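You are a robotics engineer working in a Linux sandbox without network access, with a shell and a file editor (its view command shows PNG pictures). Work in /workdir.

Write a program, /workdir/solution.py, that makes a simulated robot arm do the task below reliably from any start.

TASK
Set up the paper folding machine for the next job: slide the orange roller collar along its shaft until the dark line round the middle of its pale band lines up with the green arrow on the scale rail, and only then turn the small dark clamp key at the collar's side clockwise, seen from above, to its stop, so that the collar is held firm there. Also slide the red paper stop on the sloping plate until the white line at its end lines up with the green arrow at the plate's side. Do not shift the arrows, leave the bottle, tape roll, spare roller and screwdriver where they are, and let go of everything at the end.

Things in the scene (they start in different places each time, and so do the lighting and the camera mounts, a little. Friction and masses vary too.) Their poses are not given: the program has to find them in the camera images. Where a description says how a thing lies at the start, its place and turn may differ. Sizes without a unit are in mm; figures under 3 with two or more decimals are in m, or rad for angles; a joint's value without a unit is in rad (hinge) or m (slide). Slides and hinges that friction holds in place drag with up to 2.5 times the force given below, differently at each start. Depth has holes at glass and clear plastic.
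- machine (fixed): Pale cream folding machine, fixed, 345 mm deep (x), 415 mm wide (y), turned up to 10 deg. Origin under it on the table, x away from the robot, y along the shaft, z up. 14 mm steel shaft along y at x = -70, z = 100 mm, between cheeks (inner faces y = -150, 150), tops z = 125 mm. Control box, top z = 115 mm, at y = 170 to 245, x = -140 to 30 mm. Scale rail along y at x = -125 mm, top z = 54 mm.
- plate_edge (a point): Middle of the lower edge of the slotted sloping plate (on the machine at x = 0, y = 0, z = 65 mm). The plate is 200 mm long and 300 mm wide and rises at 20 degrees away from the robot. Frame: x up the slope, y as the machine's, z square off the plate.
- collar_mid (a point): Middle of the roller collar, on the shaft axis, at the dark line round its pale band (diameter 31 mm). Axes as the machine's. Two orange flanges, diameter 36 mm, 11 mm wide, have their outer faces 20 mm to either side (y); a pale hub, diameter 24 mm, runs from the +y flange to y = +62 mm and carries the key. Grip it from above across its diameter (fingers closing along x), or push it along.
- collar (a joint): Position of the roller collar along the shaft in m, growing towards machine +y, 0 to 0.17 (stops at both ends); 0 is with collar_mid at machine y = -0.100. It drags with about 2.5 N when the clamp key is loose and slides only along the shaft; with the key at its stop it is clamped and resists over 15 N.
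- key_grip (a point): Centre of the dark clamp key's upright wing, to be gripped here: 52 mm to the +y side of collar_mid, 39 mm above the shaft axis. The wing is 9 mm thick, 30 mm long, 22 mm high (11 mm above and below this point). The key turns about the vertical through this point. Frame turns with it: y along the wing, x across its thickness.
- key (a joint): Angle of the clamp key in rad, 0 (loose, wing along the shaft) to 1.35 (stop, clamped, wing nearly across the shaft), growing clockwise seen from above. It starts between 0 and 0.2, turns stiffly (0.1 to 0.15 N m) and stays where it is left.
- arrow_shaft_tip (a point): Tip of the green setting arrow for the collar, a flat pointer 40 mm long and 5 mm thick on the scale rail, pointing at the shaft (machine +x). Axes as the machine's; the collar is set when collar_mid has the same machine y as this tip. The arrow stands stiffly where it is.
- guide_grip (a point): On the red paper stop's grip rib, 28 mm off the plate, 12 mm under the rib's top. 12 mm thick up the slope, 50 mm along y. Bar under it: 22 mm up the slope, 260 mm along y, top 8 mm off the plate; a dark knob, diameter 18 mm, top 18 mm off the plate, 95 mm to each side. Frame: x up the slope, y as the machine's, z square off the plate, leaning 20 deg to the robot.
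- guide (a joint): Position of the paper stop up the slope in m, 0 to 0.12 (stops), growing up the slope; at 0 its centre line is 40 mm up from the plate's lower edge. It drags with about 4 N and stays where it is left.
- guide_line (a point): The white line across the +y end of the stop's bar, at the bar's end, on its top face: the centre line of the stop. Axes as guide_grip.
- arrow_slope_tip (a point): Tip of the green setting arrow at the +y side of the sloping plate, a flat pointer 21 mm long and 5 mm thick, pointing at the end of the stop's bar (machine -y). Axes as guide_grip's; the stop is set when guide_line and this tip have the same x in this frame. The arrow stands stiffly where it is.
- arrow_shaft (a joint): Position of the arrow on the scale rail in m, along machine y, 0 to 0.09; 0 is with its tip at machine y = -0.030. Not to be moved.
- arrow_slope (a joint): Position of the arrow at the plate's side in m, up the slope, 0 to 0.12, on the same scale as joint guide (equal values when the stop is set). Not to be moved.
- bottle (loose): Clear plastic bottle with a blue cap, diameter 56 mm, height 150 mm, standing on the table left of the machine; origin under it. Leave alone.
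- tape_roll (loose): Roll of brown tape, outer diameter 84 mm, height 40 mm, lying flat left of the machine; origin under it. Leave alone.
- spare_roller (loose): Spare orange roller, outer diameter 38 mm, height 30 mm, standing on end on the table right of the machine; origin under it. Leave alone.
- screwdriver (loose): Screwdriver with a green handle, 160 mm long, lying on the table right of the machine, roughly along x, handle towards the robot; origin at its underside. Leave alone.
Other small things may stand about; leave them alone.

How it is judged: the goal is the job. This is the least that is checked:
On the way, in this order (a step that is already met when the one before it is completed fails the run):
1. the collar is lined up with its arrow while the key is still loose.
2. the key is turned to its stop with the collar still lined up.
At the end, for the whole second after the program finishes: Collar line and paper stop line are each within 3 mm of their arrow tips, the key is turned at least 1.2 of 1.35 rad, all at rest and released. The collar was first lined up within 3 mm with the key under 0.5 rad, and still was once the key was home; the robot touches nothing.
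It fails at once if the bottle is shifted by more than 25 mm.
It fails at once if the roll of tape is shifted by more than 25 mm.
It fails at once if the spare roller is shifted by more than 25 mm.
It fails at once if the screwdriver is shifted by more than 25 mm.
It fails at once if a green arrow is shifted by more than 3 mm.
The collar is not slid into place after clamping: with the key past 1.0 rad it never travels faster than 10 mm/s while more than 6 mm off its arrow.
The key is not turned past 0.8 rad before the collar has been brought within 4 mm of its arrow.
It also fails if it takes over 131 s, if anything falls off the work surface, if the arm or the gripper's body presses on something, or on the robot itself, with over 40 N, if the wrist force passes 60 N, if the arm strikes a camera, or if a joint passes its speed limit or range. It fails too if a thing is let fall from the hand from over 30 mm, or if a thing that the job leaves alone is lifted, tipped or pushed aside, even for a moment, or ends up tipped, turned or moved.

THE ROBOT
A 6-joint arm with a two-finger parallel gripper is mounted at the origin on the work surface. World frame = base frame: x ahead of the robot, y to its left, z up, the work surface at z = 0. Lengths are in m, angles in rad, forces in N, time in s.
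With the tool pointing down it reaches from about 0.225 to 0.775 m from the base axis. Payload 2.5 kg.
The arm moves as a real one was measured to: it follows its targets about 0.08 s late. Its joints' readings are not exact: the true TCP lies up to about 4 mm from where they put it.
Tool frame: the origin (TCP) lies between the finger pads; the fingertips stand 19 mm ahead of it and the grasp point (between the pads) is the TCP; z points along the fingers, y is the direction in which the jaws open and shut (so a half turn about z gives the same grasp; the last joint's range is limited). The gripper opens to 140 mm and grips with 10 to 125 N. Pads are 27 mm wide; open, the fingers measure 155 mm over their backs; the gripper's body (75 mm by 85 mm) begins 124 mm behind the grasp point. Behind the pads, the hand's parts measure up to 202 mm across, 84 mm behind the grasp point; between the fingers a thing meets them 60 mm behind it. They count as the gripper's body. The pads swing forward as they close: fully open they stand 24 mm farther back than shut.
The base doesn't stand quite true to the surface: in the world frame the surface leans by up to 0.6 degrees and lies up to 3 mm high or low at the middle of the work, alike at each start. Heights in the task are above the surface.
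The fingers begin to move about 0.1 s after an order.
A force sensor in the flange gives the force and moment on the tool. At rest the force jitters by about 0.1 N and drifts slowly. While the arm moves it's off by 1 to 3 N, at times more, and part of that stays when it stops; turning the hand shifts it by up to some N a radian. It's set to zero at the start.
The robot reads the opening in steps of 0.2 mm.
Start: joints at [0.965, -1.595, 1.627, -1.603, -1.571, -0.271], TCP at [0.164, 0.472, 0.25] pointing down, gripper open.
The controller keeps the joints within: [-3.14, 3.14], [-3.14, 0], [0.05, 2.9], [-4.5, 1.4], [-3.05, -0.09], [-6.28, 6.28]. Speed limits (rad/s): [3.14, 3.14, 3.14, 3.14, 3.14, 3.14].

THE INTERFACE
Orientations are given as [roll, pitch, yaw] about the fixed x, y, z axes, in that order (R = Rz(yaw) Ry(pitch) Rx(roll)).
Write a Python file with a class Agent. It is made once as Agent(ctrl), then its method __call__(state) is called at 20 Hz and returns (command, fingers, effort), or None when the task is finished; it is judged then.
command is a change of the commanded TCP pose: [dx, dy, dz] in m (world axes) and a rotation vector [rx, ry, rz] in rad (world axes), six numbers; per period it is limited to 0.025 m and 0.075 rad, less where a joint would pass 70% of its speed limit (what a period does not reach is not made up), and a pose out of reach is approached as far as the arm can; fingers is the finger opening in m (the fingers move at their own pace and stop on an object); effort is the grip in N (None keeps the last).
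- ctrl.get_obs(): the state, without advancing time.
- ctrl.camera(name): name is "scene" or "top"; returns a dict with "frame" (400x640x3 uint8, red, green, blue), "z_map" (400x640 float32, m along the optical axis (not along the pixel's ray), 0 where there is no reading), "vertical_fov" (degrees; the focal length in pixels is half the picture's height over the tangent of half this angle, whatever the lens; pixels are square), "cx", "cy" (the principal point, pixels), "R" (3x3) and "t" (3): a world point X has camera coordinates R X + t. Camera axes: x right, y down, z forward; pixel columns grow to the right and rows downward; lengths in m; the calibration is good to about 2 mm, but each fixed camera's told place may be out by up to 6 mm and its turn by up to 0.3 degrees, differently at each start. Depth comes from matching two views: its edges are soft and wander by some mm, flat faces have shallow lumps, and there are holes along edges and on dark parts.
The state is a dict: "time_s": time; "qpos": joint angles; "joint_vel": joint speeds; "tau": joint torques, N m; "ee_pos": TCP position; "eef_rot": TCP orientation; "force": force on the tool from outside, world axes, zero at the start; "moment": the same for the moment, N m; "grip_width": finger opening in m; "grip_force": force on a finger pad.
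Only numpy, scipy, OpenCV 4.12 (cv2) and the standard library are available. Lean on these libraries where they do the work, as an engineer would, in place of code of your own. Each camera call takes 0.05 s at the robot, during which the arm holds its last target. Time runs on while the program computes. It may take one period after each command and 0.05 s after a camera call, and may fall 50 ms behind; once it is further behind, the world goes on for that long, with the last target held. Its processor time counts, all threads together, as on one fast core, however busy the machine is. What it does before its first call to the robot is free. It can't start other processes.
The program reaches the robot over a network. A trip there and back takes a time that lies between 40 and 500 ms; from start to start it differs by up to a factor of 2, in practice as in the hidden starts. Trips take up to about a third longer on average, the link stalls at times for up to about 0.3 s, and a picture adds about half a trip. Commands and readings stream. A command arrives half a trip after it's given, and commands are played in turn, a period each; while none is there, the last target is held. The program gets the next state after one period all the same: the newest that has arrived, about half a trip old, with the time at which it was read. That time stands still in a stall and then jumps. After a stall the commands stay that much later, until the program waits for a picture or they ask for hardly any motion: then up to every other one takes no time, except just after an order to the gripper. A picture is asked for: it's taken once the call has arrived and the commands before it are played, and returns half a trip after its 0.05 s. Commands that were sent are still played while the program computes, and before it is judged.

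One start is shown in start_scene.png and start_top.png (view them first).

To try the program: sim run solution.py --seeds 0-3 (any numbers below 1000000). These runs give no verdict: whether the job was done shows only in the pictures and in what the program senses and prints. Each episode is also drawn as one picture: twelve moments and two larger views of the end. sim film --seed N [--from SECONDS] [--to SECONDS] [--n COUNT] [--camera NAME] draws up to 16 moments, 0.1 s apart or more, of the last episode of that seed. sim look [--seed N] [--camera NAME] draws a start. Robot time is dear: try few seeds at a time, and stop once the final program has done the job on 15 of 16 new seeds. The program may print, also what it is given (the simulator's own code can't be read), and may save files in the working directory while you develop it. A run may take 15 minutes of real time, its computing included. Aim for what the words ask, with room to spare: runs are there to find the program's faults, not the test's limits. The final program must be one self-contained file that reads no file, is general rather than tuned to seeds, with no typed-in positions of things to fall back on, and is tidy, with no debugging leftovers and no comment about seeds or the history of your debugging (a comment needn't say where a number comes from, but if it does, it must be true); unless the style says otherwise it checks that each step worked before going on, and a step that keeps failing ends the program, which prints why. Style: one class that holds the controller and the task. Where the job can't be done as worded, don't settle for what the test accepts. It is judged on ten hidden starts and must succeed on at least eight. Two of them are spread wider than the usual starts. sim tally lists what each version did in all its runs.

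View /workdir/start_scene.png

View /workdir/start_top.png

```bash
cd /workdir; ls -la; sim --help; sim run --help; sim look --help; sim film --help; python3 -c "import matplotlib; print(matplotlib.__version__)"; nproc
```

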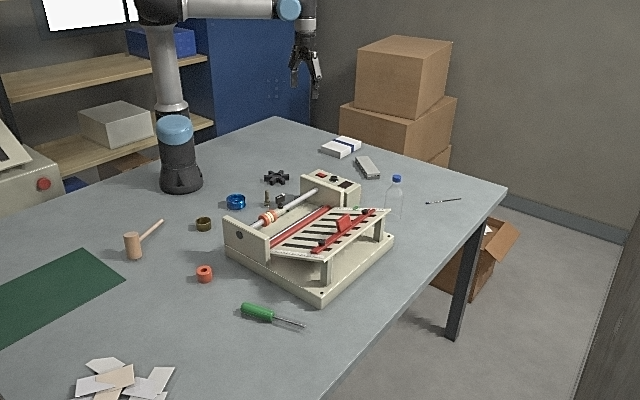

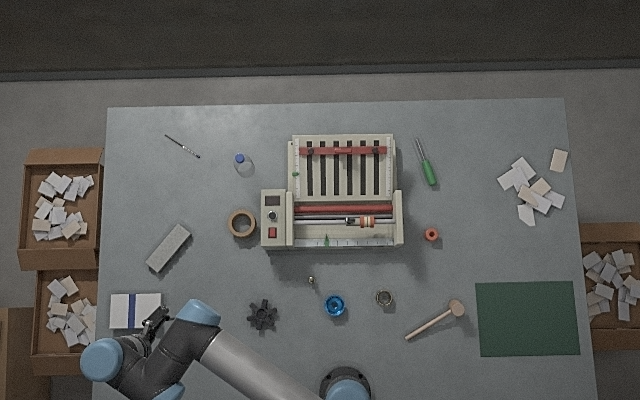

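```text
total 772
drwxr-xr-x  3 agent agent   4096 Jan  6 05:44 .
drwxr-xr-x 23 root  root    4096 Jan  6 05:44 ..
drwxr-xr-x  2 agent agent   4096 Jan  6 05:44 pics
-rw-r--r--  1 agent agent 386725 Jan  1  1970 start_scene.png
-rw-r--r--  1 agent agent 387143 Jan  1  1970 start_top.png
usage: sim [-h] {run,look,film,tally} ...

positional arguments:
  {run,look,film,tally}

options:
  -h, --help            show this help message and exit
usage: sim run [-h] [--seeds SEEDS] [--film] program

positional arguments:
  program

options:
  -h, --help     show this help message and exit
  --seeds SEEDS
  --film
usage: sim look [-h] [--seed SEED] [--camera CAMERA]

options:
  -h, --help       show this help message and exit
  --seed SEED
  --camera CAMERA
usage: sim film [-h] [--seed SEED] [--from START] [--to STOP] [--n N]
                [--camera CAMERA]

options:
  -h, --help       show this help message and exit
  --seed SEED
  --from START
  --to STOP
  --n N
  --camera CAMERA
4
Traceback (most recent call last):
  File "<string>", line 1, in <module>
    import matplotlib; print(matplotlib.__version__)
    ^^^^^^^^^^^^^^^^^
ModuleNotFoundError: No module named 'matplotlib'
```

```bash
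cd /workdir; mkdir -p data; cat > grab.py <<'E'
import numpy as np, pickle, time, os
class Agent:
    def __init__(s, ctrl):
        s.c=ctrl
    def __call__(s, st):
        print(st)
        d={'st':st,'top':[],'scene':[]}
        for i in range(4):
            for n in ('top','scene'):
                d[n].append(s.c.camera(n))
            print(s.c.get_obs()['time_s'])
        k=len(os.listdir('/workdir/data'))
        pickle.dump(d,open('/workdir/data/g%d_%d.pkl'%(k,os.getpid()),'wb'))
        for n in ('top','scene'): print({a:b for a,b in d[n][0].items() if a not in('frame','z_map')})
        return None
E
sim run grab.py --seeds 0-3; ls data pics; sim look --seed 5 --camera top
```

```text
seed 0: ran (5.53 s)
  peaks (forces smoothed over 0.04 s; joint_speed as a share of its limit): {'wrist_N': 0.02, 'joint_speed': 0.0}
  printed:
    {'time_s': 0.0, 'qpos': array([ 0.964692, -1.5945  ,  1.6272  , -1.6035  , -1.5708  , -0.271308]), 'joint_vel': array([ 1.14288554e-03, -6.66292983e-04, -2.23994438e-03, -1.75127138e-03,
           -2.01876646e-03, -4.99627636e-05]), 'tau': array([ 5.40593604e-02, -2.27138052e+01, -2.36971217e+01, -2.69388943e+00,
           -7.41850249e-04,  2.12509208e-02]), 'ee_pos': array([0.16429054, 0.47224678, 0.25019886]), 'eef_rot': array([ 3.14158813e+00, -2.55445470e-06,  1.23600000e+00]), 'force': array([0., 0., 0.]), 'moment': array([-4.76335004e-05, -6.70218568e-04,  4.05422182e-04]), 'grip_force': 0.0, 'grip_width': 0.14007}
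    0.9167
    1.975
    3.0417
    4.075
    {'vertical_fov': 41.629717961250385, 'cx': 321.42917013803464, 'cy': 201.71415116792747, 'R': array([[-0.0072904 , -0.99996923, -0.00289671],
           [-0.98167059,  0.00770863, -0.19042957],
           [ 0.19044604,  0.00145531, -0.98169659]]), 't': array([0.05697573, 0.56150502, 1.54680991])}
    {'vertical_fov': 47.60721671478774, 'cx': 316.6243776316074, 'cy': 198.41681355236193, 'R': array([[ 0.80468255,  0.59369203,  0.00397209],
           [ 0.31575061, -0.42227945, -0.84969502],
           [-0.50277982,  0.68498894, -0.52725952]]), 't': array([-0.47598679, -0.05651043,  1.59388856])}
seed 1: ran (8.01 s)
  peaks (forces smoothed over 0.04 s; joint_speed as a share of its limit): {'wrist_N': 0.02, 'joint_speed': 0.0}
  printed:
    {'time_s': 0.0, 'qpos': array([ 0.964704, -1.5945  ,  1.6272  , -1.6035  , -1.5708  , -0.271296]), 'joint_vel': array([-0.00037001,  0.00040019, -0.00191727, -0.00093179,  0.00219114,
            0.00185896]), 'tau': array([  0.06555921, -22.78334472, -23.67087509,  -2.68601399,
             0.05785883,   0.04942241]), 'ee_pos': array([0.16428487, 0.47224876, 0.25019886]), 'eef_rot': array([ 3.14158813e+00, -2.55450898e-06,  1.23600000e+00]), 'force': array([0., 0., 0.]), 'moment': array([0.00776821, 0.00517851, 0.00292715]), 'grip_force': 0.0, 'grip_width': 0.14007}
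    1.45
    3.1167
    4.8167
    6.45
    {'vertical_fov': 41.629717961250385, 'cx': 321.42917013803464, 'cy': 201.71415116792747, 'R': array([[-0.01980145, -0.9997592 , -0.0094574 ],
           [-0.98036771,  0.02127173, -0.1960272 ],
           [ 0.19618117,  0.00539011, -0.98055285]]), 't': array([0.08119349, 0.55632943, 1.56733914])}
    {'vertical_fov': 47.60721671478774, 'cx': 316.6243776316074, 'cy': 198.41681355236193, 'R': array([[ 0.80988381,  0.58649561,  0.01054107],
           [ 0.30107225, -0.40018979, -0.8655655 ],
           [-0.50343193,  0.70418111, -0.50068479]]), 't': array([-0.48283955, -0.05049584,  1.58669631])}
seed 2: ran (5.62 s)
  peaks (forces smoothed over 0.04 s; joint_speed as a share of its limit): {'wrist_N': 0.02, 'joint_speed': 0.0}
  printed:
    {'time_s': 0.0, 'qpos': array([ 0.964704, -1.5945  ,  1.6272  , -1.6035  , -1.5708  , -0.271296]), 'joint_vel': array([-6.42830551e-04, -9.65740990e-04,  1.34217991e-03, -5.13897234e-05,
            1.13106988e-03, -1.65864018e-03]), 'tau': array([ 5.42498675e-02, -2.28300900e+01, -2.36991941e+01, -2.69494660e+00,
            4.07005165e-03, -3.81609574e-02]), 'ee_pos': array([0.16428487, 0.47224876, 0.25019886]), 'eef_rot': array([ 3.14158813e+00, -2.55450898e-06,  1.23600000e+00]), 'force': array([0., 0., 0.]), 'moment': array([-0.00011925,  0.00112855,  0.00085103]), 'grip_force': 0.0, 'grip_width': 0.14007}
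    0.9
    1.9833
    3.05
    4.1333
    {'vertical_fov': 41.629717961250385, 'cx': 321.42917013803464, 'cy': 201.71415116792747, 'R': array([[ 0.0143641 , -0.99973992,  0.01771365],
           [-0.98089613, -0.01752611, -0.19374112],
           [ 0.19400118, -0.01459233, -0.98089276]]), 't': array([0.04493895, 0.56760145, 1.57293831])}
    {'vertical_fov': 47.60721671478774, 'cx': 316.6243776316074, 'cy': 198.41681355236193, 'R': array([[ 0.80379483,  0.59460378, -0.01897911],
           [ 0.30006379, -0.43276538, -0.85010343],
           [-0.51368822,  0.67761381, -0.52627364]]), 't': array([-0.47541437, -0.06124503,  1.59831515])}
seed 3: ran (6.45 s)
  peaks (forces smoothed over 0.04 s; joint_speed as a share of its limit): {'wrist_N': 0.02, 'joint_speed': 0.0}
  printed:
    {'time_s': 0.0, 'qpos': array([ 0.964704, -1.5945  ,  1.6272  , -1.6035  , -1.570788, -0.271296]), 'joint_vel': array([-0.00100312,  0.00110763,  0.00019037,  0.00038411, -0.00062676,
           -0.00114488]), 'tau': array([ 9.86512393e-03, -2.29086266e+01, -2.37111412e+01, -2.63545163e+00,
            2.90945650e-02, -7.56618208e-03]), 'ee_pos': array([0.16428167, 0.47225098, 0.25019886]), 'eef_rot': array([-3.14158562e+00, -5.77027209e-06,  1.23600000e+00]), 'force': array([0., 0., 0.]), 'moment': array([-0.00611548,  0.00095785,  0.00466199]), 'grip_force': 0.0, 'grip_width': 0.14007}
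    1.0833
    2.3833
    3.6833
    4.9667
    {'vertical_fov': 41.629717961250385, 'cx': 321.42917013803464, 'cy': 201.71415116792747, 'R': array([[ 0.02309595, -0.9997132 , -0.00633219],
           [-0.98500002, -0.02167173, -0.1711879 ],
           [ 0.17100158,  0.01019096, -0.98521805]]), 't': array([0.06537848, 0.54431094, 1.58271153])}
    {'vertical_fov': 47.60721671478774, 'cx': 316.6243776316074, 'cy': 198.41681355236193, 'R': array([[ 0.80148891,  0.59800458, -0.00245959],
           [ 0.31333641, -0.42345213, -0.85000505],
           [-0.50934843,  0.68049894, -0.5267688 ]]), 't': array([-0.4728102 , -0.07509456,  1.60654307])}
4 run
data:
g0_878.pkl
g1_881.pkl
g2_883.pkl
g3_882.pkl

pics:
picture: /workdir/pics/look_1.png
```

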